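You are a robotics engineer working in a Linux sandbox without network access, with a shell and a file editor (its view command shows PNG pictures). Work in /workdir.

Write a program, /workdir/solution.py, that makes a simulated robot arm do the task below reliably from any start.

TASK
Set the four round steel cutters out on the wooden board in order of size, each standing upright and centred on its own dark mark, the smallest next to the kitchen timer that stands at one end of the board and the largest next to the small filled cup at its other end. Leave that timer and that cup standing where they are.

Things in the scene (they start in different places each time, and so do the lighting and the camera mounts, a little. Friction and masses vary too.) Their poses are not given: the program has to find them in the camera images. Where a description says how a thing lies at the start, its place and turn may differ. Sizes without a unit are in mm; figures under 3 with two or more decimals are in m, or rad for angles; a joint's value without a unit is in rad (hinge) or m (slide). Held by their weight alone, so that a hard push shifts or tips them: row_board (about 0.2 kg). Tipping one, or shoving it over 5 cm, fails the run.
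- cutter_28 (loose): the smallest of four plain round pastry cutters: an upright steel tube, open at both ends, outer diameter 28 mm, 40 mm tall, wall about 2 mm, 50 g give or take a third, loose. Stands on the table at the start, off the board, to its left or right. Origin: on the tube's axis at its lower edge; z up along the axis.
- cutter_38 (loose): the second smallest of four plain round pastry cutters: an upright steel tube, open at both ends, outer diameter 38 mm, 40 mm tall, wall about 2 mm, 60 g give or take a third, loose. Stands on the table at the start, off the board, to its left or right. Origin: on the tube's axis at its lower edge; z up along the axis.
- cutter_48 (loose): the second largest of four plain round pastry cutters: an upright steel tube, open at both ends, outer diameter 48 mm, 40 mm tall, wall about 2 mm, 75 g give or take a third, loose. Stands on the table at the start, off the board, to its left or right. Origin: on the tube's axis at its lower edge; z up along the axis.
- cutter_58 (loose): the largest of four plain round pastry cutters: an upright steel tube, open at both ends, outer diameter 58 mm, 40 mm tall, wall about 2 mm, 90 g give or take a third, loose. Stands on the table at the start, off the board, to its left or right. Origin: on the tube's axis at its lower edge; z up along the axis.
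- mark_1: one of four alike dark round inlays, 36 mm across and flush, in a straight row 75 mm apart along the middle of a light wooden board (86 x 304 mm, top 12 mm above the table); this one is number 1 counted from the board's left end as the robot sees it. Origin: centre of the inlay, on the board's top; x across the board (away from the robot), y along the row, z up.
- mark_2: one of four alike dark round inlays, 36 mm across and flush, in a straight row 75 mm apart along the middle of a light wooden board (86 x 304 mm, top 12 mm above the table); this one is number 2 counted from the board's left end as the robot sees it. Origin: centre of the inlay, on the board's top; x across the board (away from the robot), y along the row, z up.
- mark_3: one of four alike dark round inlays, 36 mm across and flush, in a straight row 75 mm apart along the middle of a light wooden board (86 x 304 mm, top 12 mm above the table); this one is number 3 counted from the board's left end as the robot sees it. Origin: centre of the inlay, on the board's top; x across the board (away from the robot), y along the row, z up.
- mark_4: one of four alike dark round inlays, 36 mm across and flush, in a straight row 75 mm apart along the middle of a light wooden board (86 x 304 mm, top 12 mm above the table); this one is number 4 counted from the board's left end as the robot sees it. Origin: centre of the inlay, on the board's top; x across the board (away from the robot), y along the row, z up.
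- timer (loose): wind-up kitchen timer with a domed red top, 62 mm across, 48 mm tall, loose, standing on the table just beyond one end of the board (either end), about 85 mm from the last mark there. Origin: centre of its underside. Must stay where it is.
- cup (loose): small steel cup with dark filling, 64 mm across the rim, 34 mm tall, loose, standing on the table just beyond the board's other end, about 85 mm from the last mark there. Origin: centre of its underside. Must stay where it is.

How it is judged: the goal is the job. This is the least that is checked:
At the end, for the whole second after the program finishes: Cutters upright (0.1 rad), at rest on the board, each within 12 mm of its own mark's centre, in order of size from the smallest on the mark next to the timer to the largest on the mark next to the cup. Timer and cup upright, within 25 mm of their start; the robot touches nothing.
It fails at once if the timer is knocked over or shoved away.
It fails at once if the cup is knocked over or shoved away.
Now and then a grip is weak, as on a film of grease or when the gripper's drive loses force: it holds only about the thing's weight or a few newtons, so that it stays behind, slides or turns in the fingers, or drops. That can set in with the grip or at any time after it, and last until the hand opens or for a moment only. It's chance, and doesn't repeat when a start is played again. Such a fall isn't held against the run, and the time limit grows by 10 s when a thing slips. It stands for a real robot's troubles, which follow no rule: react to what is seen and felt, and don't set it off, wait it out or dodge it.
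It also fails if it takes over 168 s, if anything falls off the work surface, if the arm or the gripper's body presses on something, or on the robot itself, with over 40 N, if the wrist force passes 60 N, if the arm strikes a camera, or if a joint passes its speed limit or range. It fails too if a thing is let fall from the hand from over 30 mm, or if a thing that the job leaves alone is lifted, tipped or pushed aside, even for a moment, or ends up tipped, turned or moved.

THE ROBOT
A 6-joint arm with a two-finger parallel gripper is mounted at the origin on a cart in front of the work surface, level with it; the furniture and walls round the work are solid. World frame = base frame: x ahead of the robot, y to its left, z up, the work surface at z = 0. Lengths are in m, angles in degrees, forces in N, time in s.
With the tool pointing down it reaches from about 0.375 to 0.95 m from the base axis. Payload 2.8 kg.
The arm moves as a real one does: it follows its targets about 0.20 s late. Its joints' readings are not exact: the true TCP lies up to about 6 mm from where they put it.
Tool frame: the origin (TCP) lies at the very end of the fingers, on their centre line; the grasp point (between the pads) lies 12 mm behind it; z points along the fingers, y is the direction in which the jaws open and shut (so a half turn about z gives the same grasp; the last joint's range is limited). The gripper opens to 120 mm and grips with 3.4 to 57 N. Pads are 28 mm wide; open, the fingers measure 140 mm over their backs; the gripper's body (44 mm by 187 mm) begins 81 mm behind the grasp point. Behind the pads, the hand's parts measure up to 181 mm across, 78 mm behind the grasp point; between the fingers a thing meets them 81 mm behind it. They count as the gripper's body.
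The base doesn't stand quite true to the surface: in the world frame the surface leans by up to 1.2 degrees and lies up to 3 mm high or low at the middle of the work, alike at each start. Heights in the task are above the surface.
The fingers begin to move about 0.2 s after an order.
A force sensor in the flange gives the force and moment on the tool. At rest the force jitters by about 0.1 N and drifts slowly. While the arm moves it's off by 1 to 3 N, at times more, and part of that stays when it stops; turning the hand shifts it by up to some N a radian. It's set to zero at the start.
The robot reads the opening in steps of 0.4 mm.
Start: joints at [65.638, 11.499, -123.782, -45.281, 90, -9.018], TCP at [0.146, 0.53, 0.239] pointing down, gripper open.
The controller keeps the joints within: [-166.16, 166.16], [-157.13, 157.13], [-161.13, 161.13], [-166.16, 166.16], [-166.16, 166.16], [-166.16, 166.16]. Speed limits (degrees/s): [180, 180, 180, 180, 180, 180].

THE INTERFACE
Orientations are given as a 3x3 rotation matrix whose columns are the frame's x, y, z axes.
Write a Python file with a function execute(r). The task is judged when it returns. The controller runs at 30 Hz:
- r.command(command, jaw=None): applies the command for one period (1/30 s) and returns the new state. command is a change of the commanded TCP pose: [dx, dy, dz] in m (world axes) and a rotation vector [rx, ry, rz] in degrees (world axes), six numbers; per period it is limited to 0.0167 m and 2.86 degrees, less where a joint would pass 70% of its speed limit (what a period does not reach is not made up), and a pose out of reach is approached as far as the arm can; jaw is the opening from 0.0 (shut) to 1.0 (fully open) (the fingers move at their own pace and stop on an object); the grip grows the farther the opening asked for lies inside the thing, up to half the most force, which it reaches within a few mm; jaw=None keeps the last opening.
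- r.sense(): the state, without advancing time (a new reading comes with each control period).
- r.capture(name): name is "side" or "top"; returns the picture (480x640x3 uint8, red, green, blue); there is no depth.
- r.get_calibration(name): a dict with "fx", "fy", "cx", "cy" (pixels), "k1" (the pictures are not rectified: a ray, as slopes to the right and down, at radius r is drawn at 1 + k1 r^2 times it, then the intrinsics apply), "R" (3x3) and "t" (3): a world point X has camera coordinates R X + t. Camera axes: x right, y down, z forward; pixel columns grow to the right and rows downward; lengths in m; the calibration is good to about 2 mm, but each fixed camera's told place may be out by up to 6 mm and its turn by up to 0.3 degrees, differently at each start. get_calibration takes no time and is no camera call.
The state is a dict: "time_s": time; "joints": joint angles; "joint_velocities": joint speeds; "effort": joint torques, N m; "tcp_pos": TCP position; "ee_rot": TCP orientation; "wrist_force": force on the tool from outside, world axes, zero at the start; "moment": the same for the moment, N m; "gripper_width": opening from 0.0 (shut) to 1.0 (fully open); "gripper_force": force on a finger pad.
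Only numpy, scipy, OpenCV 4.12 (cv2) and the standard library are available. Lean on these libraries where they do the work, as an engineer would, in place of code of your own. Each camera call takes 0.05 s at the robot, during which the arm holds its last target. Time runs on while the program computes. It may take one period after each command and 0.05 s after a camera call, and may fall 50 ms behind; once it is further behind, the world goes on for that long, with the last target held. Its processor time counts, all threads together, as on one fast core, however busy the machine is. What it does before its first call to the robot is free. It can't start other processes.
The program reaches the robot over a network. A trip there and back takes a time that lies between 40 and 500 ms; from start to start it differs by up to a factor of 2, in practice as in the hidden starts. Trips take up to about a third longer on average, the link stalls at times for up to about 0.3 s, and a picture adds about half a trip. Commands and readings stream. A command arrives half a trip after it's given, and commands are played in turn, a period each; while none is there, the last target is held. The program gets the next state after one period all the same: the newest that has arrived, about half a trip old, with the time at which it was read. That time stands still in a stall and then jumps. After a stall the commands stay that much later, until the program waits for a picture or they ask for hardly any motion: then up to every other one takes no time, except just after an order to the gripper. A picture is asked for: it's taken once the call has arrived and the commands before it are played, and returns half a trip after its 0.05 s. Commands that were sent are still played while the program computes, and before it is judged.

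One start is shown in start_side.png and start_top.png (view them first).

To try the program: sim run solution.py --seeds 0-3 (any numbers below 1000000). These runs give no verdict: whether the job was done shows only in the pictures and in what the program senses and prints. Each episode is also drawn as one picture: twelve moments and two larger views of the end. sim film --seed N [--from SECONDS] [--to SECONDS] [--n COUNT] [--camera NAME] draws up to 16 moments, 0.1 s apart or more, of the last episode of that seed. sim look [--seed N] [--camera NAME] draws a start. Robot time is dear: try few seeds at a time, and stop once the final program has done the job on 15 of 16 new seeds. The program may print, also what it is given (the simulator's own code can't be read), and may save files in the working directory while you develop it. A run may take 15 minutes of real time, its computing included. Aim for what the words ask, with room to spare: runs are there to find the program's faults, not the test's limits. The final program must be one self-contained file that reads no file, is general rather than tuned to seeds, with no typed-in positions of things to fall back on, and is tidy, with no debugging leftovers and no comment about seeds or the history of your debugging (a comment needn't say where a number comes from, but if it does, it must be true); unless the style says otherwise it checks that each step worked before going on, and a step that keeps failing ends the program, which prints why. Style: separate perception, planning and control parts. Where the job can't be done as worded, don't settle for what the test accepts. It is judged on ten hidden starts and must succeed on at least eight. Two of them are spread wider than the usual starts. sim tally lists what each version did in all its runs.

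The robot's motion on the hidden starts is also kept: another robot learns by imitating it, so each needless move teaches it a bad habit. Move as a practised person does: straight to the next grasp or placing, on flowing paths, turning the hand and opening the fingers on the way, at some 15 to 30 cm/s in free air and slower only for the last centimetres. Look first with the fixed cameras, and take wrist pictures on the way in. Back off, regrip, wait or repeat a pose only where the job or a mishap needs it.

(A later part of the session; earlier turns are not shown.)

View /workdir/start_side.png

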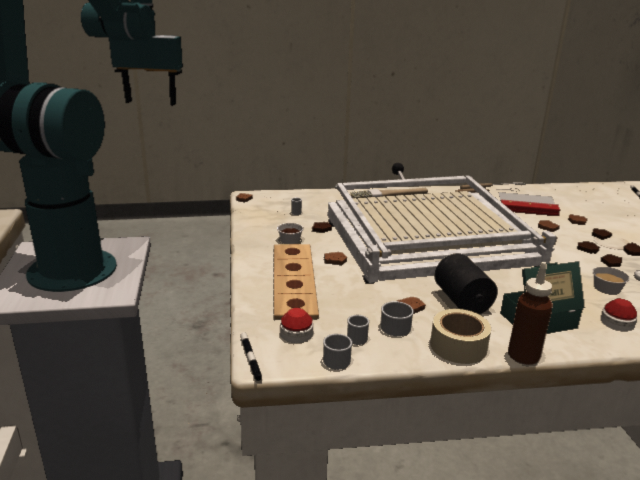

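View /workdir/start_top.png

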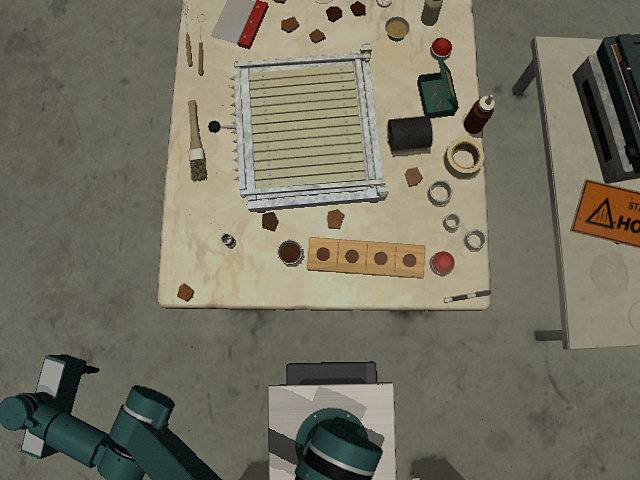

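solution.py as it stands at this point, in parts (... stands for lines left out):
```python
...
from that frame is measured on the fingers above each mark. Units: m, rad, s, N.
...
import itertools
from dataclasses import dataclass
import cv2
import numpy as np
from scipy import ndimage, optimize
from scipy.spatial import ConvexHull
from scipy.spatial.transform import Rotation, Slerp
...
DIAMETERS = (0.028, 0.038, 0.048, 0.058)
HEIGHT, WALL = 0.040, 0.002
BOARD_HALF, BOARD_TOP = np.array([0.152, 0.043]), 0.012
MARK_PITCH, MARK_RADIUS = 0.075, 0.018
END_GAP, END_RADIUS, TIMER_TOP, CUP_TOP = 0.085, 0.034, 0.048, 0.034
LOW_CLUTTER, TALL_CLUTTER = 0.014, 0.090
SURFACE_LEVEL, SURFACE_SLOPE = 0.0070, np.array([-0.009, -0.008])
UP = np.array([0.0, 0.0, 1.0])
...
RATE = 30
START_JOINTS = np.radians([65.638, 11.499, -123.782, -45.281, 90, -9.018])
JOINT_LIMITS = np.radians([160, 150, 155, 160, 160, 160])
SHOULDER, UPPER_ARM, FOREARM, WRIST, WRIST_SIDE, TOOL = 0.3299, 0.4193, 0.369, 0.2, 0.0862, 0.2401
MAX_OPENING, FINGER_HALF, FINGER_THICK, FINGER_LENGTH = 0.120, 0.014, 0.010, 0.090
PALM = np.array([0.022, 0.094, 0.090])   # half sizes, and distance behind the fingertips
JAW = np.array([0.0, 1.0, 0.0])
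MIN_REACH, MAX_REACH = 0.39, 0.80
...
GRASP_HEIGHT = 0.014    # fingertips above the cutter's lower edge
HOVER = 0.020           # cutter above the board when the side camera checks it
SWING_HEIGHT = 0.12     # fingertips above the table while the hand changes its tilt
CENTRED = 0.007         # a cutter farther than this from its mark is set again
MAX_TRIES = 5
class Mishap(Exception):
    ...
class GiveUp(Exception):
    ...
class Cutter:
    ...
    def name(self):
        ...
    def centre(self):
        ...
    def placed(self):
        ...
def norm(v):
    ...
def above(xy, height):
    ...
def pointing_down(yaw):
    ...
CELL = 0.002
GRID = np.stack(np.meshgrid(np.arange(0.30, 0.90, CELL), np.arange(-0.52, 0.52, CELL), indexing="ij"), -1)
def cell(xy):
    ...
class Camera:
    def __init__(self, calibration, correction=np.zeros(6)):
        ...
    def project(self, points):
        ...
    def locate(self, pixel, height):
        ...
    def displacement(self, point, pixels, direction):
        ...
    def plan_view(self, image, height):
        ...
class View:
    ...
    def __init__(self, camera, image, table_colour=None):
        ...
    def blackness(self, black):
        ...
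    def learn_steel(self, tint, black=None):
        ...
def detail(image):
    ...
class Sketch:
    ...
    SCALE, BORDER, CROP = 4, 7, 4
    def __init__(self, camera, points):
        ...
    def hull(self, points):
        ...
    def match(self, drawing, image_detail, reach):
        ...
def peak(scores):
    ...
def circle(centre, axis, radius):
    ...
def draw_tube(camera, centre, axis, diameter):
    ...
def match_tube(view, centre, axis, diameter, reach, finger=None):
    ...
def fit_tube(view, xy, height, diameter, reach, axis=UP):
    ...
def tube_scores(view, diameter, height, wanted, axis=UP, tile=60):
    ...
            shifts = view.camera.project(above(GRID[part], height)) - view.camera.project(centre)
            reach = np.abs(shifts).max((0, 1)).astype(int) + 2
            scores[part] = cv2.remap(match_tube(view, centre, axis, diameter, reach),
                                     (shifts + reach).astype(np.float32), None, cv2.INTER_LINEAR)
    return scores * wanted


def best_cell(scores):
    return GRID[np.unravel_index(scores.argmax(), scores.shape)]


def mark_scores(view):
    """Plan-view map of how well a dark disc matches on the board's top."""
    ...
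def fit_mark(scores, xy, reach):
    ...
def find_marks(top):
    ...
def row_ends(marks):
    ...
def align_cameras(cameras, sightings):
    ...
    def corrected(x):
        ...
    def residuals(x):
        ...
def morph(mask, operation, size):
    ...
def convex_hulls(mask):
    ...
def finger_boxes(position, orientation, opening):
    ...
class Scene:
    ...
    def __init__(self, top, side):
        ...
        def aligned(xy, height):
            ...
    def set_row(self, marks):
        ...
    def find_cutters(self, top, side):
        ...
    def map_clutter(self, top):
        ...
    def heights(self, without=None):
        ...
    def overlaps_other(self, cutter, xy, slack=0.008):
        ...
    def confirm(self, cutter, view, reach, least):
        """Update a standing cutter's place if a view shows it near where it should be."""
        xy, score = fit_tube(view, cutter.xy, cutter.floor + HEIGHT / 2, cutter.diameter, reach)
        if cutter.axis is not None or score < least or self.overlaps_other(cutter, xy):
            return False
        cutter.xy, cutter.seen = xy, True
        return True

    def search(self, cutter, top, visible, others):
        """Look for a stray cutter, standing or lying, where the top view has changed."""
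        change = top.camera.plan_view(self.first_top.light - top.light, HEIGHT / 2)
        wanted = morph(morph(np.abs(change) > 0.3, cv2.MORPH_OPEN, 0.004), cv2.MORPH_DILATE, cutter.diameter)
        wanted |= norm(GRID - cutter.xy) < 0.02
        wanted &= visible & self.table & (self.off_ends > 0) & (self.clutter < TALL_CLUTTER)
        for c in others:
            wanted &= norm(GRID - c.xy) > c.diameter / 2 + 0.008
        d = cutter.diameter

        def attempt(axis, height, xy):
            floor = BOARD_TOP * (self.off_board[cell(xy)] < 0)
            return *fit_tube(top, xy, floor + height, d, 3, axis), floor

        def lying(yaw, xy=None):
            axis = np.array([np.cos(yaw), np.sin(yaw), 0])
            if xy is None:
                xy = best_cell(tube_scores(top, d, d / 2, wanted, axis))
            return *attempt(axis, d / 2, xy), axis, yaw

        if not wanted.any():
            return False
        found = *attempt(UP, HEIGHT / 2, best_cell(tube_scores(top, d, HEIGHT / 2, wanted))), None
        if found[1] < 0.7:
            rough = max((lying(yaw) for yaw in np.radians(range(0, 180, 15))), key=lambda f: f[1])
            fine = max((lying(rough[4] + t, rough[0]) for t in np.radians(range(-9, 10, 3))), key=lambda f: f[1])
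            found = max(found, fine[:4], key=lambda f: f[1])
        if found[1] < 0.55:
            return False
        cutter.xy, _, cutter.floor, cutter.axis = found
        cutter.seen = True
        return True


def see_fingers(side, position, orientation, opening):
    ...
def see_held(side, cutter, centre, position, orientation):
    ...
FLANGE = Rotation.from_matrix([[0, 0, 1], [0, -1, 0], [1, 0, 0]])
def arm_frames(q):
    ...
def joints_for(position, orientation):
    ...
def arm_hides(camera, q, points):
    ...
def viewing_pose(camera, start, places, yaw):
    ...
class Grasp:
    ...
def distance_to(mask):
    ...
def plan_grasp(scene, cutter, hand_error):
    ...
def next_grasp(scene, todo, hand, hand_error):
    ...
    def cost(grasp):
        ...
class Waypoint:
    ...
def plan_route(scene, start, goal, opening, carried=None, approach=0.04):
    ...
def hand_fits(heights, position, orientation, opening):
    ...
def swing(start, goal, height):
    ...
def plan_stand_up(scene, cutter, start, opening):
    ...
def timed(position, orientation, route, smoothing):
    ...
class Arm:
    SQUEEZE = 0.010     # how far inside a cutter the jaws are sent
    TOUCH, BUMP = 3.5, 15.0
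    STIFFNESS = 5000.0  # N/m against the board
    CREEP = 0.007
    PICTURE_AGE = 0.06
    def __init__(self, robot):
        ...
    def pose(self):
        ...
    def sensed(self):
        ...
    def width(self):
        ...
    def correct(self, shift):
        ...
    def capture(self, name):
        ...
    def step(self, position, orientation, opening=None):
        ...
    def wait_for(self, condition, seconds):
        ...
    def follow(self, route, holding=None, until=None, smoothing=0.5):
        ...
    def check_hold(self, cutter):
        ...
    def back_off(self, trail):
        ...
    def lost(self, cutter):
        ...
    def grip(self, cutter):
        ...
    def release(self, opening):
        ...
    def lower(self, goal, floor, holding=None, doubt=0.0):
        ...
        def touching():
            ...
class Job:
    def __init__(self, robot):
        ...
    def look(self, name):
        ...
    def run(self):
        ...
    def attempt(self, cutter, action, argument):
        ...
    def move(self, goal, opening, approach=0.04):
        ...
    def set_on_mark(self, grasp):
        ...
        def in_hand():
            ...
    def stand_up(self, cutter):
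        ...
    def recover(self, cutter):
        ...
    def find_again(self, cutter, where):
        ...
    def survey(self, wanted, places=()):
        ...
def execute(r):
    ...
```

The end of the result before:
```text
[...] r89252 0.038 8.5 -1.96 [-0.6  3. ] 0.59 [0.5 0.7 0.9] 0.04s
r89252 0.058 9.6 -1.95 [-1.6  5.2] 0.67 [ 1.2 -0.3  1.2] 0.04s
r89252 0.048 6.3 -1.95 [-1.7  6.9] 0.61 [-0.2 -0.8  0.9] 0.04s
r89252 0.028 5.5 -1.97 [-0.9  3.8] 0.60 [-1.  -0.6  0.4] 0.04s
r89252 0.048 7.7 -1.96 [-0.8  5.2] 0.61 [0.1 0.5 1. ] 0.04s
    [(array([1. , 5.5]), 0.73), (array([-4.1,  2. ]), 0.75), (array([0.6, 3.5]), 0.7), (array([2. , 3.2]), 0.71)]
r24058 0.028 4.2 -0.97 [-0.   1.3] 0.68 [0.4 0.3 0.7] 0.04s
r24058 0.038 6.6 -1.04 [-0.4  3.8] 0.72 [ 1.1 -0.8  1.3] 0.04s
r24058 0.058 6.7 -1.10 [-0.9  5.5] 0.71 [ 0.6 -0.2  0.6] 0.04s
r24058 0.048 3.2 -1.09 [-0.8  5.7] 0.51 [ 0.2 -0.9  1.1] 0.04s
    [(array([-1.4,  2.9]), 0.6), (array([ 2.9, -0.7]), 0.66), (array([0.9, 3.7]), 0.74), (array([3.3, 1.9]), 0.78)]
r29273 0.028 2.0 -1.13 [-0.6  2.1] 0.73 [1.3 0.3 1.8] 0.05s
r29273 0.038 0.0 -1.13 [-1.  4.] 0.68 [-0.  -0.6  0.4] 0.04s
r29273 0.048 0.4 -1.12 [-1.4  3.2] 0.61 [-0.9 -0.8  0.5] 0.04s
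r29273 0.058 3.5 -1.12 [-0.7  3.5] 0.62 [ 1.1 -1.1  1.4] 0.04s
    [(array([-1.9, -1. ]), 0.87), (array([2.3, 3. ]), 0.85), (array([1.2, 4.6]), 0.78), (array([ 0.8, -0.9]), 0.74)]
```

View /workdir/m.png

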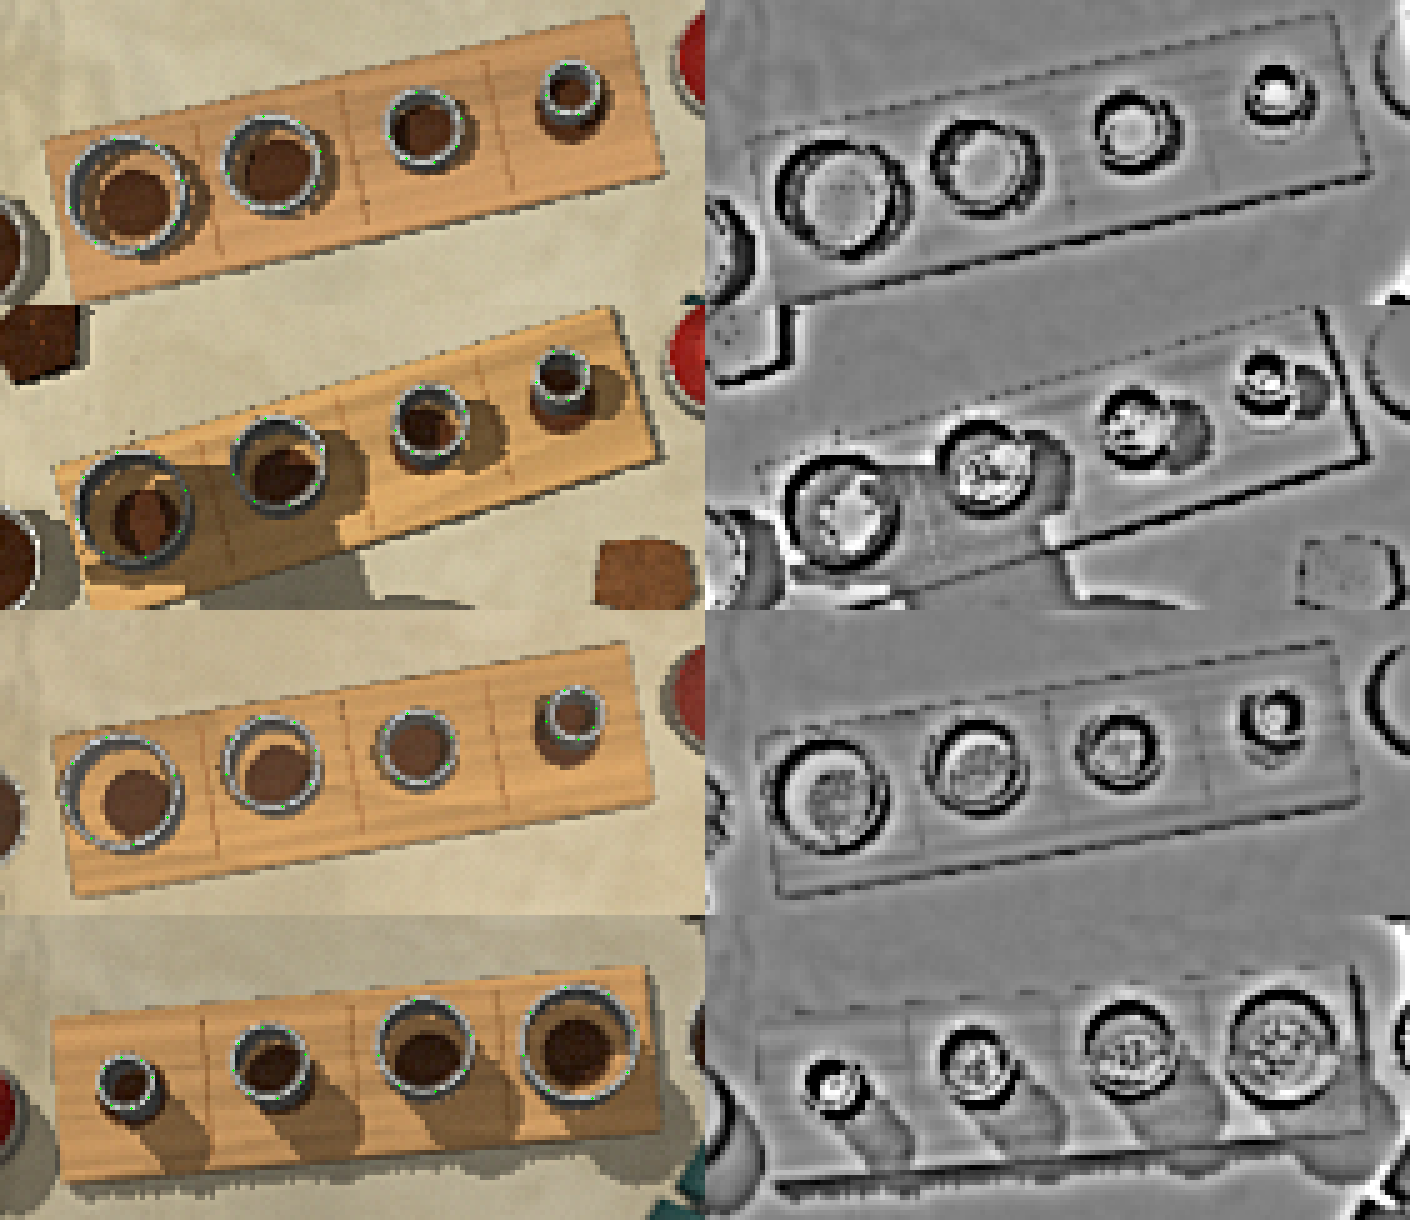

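```bash
cd /workdir; cat > e3.py <<'E'
exec(open('ed.py').read())
rep('''def best_cell(''','''def shows_steel(view, diameter, height):
    """Plan-view mask of the places with enough grey round them to hold a cutter."""
    grey = (view.light < -0.15) & (view.redness < 0.1) & (view.warmth < 0.2)
    disc = cv2.getStructuringElement(cv2.MORPH_ELLIPSE, (int(diameter / CELL) + 3 | 1,) * 2).astype(np.float32)
    return cv2.filter2D(view.camera.plan_view(grey.astype(np.float32), height), -1, disc / disc.sum()) > 0.1


def best_cell(''')
rep("(int(diameter / CELL) + 3 | 1,)","(round(diameter / CELL / 2) * 2 + 3,)")
rep('''        xy, score = fit_tube(view, cutter.xy, cutter.floor + HEIGHT / 2, cutter.diameter, reach)
        if cutter.axis is not None or score < least or self.overlaps_other(cutter, xy):
            return False
''','''        height = cutter.floor + HEIGHT / 2
        xy, score = fit_tube(view, cutter.xy, height, cutter.diameter, reach)
        if (cutter.axis is not None or score < least or self.overlaps_other(cutter, xy)
                or not shows_steel(view, cutter.diameter, height)[cell(xy)]):
            return False
''')
rep('''(self.clutter < TALL_CLUTTER)
        for c in others:''','''~morph(self.clutter > 0, cv2.MORPH_ERODE, 0.016)
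        wanted &= shows_steel(top, cutter.diameter, HEIGHT / 2)
        for c in others:''')
open('solution.py','w').write(s)
E
python3 e3.py
cat > lay_tail.py <<'E'

_run=Job.run
def _layrun(self):
    arm,sc=self.arm,self.scene
    c=max(sc.cutters,key=lambda c:c.xy[1]) if SIDE>0 else min(sc.cutters,key=lambda c:-min(norm(c.xy-o.xy) for o in sc.cutters if o is not c)+(c.xy[1]>0))
    H=cv2.dilate(sc.heights(without=c),np.ones((7,7)));op=c.diameter+.036
    rng=np.random.default_rng(int(c.xy[0]*1e4))
    for yaw in rng.uniform(0,2*np.pi,300):
        a=np.array([np.cos(yaw),np.sin(yaw),0]);z=-(UP+a)/2**.5;j=np.cross(UP,a)*rng.choice([-1,1])
        R=Rotation.from_matrix(np.transpose([np.cross(j,z),j,z]));tip=above(c.xy,.021)
        R2=Rotation.from_euler('z',rng.uniform(-1,1))*Rotation.from_rotvec(np.pi/2*np.cross(a,UP))*R;rel=above(c.xy,c.diameter/2+.003)
        if hand_fits(H,tip,R,op) and hand_fits(H,rel,R2,op):
            w1=swing(arm.pose,(tip,R),.12);w2=swing((tip,R),(rel+.015*UP,R2),.12);w3=swing((rel,R2),(above(c.xy,.12),pointing_down(sc.row_yaw)),.12)
            if w1 and w2 and w3:break
    else:raise GiveUp('no lay')
    w1[2].opening=op;arm.follow(w1);arm.grip(c);arm.follow(w2,c);arm.lower(rel,rel[2]-.012,c,.005);arm.release(op);arm.follow(w3)
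    print('laid',c.name,arm.state['time_s'],(R2*R.inv()).apply(UP),c.xy);c.seen=False
    self.recover(c);print('found',c)
    _run(self)
Job.run=_layrun
E
(cat solution.py rec_tail.py lay_tail.py; echo SIDE=1) > lay.py; cat solution.py rec_tail.py > dev.py
sim run lay.py --seeds 4,5 > o1.txt & sim run dev.py --seeds 9,13 > o2.txt; wait; cat o1.txt o2.txt
```

```text
seed 4: ran (69.3 s, 1.06 s of it while the program computed)
  peaks (forces smoothed over 0.04 s; joint_speed as a share of its limit): {'wrist_N': 13.83, 'joint_speed': 0.58}
  printed:
       lower ('the 28 mm cutter', array([546., 292.]), array([ 432., -159.])) t 12.5 True doubt 5.0 n 97 dz -7.6 F 6.8
    laid the 28 mm cutter 15.1417 [-5.69011126e-01 -8.22329823e-01  2.77555756e-16] [0.54626518 0.29205554]
    found Cutter(diameter=0.028, xy=array([0.54395165, 0.2863102 ]), mark=array([ 0.43151721, -0.15855253]), floor=0.0, axis=None, seen=True, tries=0)
    20.1 s: the 28 mm cutter slipped out
       lower None t 25.9 False doubt 5.0 n 47 dz 0.7 F 0.3
       lower ('the 28 mm cutter', array([546., 298.]), array([ 432., -159.])) t 33.1 True doubt 8.0 n 106 dz -6.7 F 7.4
       see_fingers [    1.5 -1367.9]
       see_held [-1.  -0.5]
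       lower ('the 28 mm cutter', array([562., 323.]), array([ 432., -159.])) t 42.4 True doubt 0.0 n 32 dz 1.2 F 3.9
       see_fingers [ 1.300e+00 -1.335e+03]
       see_held [-1.8  1.8]
       lower ('the 58 mm cutter', array([ 603., -246.]), array([424.,  65.])) t 49.6 True doubt 0.0 n 38 dz 1.1 F 3.7
       see_fingers [-4.0000e-01 -1.3919e+03]
       see_held [-1.1  2.1]
       lower ('the 48 mm cutter', array([ 455., -379.]), array([427.,  -9.])) t 57.9 True doubt 0.0 n 31 dz 1.5 F 4.6
       see_fingers [ 5.0000e-01 -1.3919e+03]
       see_held [-0.6  3. ]
       lower ('the 38 mm cutter', array([ 535., -311.]), array([429., -84.])) t 65.2 True doubt 0.0 n 33 dz 1.2 F 4.1
    Done: the cutters are seen 4.6, 0.8, 0.8, 0.7 mm from their marks.
    r09063
seed 5: ran (65.28 s, 0.92 s of it while the program computed)
  peaks (forces smoothed over 0.04 s; joint_speed as a share of its limit): {'wrist_N': 17.78, 'joint_speed': 0.43}
  printed:
       lower ('the 58 mm cutter', array([538., 326.]), array([468., -64.])) t 11.9 True doubt 5.0 n 89 dz -7.3 F 7.5
    laid the 58 mm cutter 15.1 [ 9.96567722e-01 -8.27814892e-02 -3.88578059e-16] [0.53761545 0.32598398]
    found Cutter(diameter=0.058, xy=array([0.53650422, 0.32578942]), mark=array([ 0.46797382, -0.06425875]), floor=np.float64(0.0), axis=array([ 0.99862953, -0.05233596,  0.        ]), seen=True, tries=0)
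       lower None t 21.7 False doubt 5.0 n 47 dz 0.3 F -0.1
       lower ('the 58 mm cutter', array([537., 326.]), array([468., -64.])) t 27.8 True doubt 8.0 n 74 dz 0.7 F 8.3
       see_fingers [    3.2 -2048.3]
       see_held [-0.5 -2.3]
       lower ('the 58 mm cutter', array([547., 322.]), array([468., -64.])) t 37.9 True doubt 0.0 n 32 dz 1.3 F 5.0
       see_fingers [-2.000e-01 -2.064e+03]
       see_held [-0.7  1.3]
       lower ('the 28 mm cutter', array([ 666., -253.]), array([457., 160.])) t 45.8 True doubt 0.0 n 42 dz 0.6 F 5.7
       see_fingers [-5.000e-01 -2.033e+03]
       see_held [-0.8  3.4]
       lower ('the 38 mm cutter', array([ 449., -263.]), array([461.,  85.])) t 53.6 True doubt 0.0 n 31 dz 0.9 F 3.6
       see_fingers [ 1.400e+00 -2.064e+03]
       see_held [-0.9  3.2]
       lower ('the 48 mm cutter', array([ 564., -300.]), array([465.,  10.])) t 61.4 True doubt 0.0 n 31 dz 1.0 F 5.4
    Done: the cutters are seen 1.6, 1.8, 0.6, 4.8 mm from their marks.
    r03892
seed 4 drawn, picture: /workdir/pics/film_23_4.png
seed 5 drawn, picture: /workdir/pics/film_23_5.png
2 run
seed 9: ran (33.12 s, 0.64 s of it while the program computed)
  peaks (forces smoothed over 0.04 s; joint_speed as a share of its limit): {'wrist_N': 9.46, 'joint_speed': 0.21}
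  printed:
       see_fingers [    6.1 -1360.8]
       see_held [-0.9  1.3]
       lower ('the 38 mm cutter', array([601., 326.]), array([458.,  35.])) t 8.0 True doubt 0.0 n 28 dz 1.4 F 3.6
       see_fingers [-6.0000e-01 -1.3895e+03]
       see_held [-0.   2.4]
       lower ('the 28 mm cutter', array([ 599., -274.]), array([454., 109.])) t 15.4 True doubt 0.0 n 30 dz 0.8 F 3.8
       see_fingers [ 7.0000e-01 -1.3801e+03]
       see_held [-0.9  2.9]
       lower ('the 48 mm cutter', array([ 616., -363.]), array([462., -40.])) t 23.0 True doubt 0.0 n 27 dz 1.3 F 4.9
       see_fingers [ 3.0000e-01 -1.3529e+03]
       see_held [-1.6  3.1]
       lower ('the 58 mm cutter', array([ 479., -312.]), array([ 466., -115.])) t 29.5 True doubt 0.0 n 30 dz 1.0 F 4.2
    Done: the cutters are seen 1.3, 2.5, 0.4, 0.4 mm from their marks.
    r30733
seed 13: ran (33.63 s, 0.42 s of it while the program computed)
  peaks (forces smoothed over 0.04 s; joint_speed as a share of its limit): {'wrist_N': 9.09, 'joint_speed': 0.24}
  printed:
       see_fingers [    5.9 -1973.8]
       see_held [-0.6  1.2]
       lower ('the 38 mm cutter', array([548., 303.]), array([460., -27.])) t 8.0 True doubt 0.0 n 30 dz 1.3 F 6.5
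       see_fingers [-1.1000e+00 -1.9738e+03]
       see_held [-1.7  1.7]
       lower ('the 48 mm cutter', array([ 469., -404.]), array([ 468., -102.])) t 15.4 True doubt 0.0 n 28 dz 1.4 F 4.9
       see_fingers [    2.2 -1973.8]
       see_held [-0.8  2.6]
       lower ('the 28 mm cutter', array([ 554., -289.]), array([454.,  48.])) t 22.6 True doubt 0.0 n 36 dz 1.1 F 4.2
       see_fingers [-8.0000e-01 -1.9738e+03]
       see_held [-1.4  2.8]
       lower ('the 58 mm cutter', array([ 599., -371.]), array([ 475., -177.])) t 30.1 True doubt 0.0 n 30 dz 1.0 F 4.2
    Done: the cutters are seen 2.8, 1.8, 2.9, 0.1 mm from their marks.
    r09527
seed 9 drawn, picture: /workdir/pics/film_21_9.png
seed 13 drawn, picture: /workdir/pics/film_21_13.png
2 run
```

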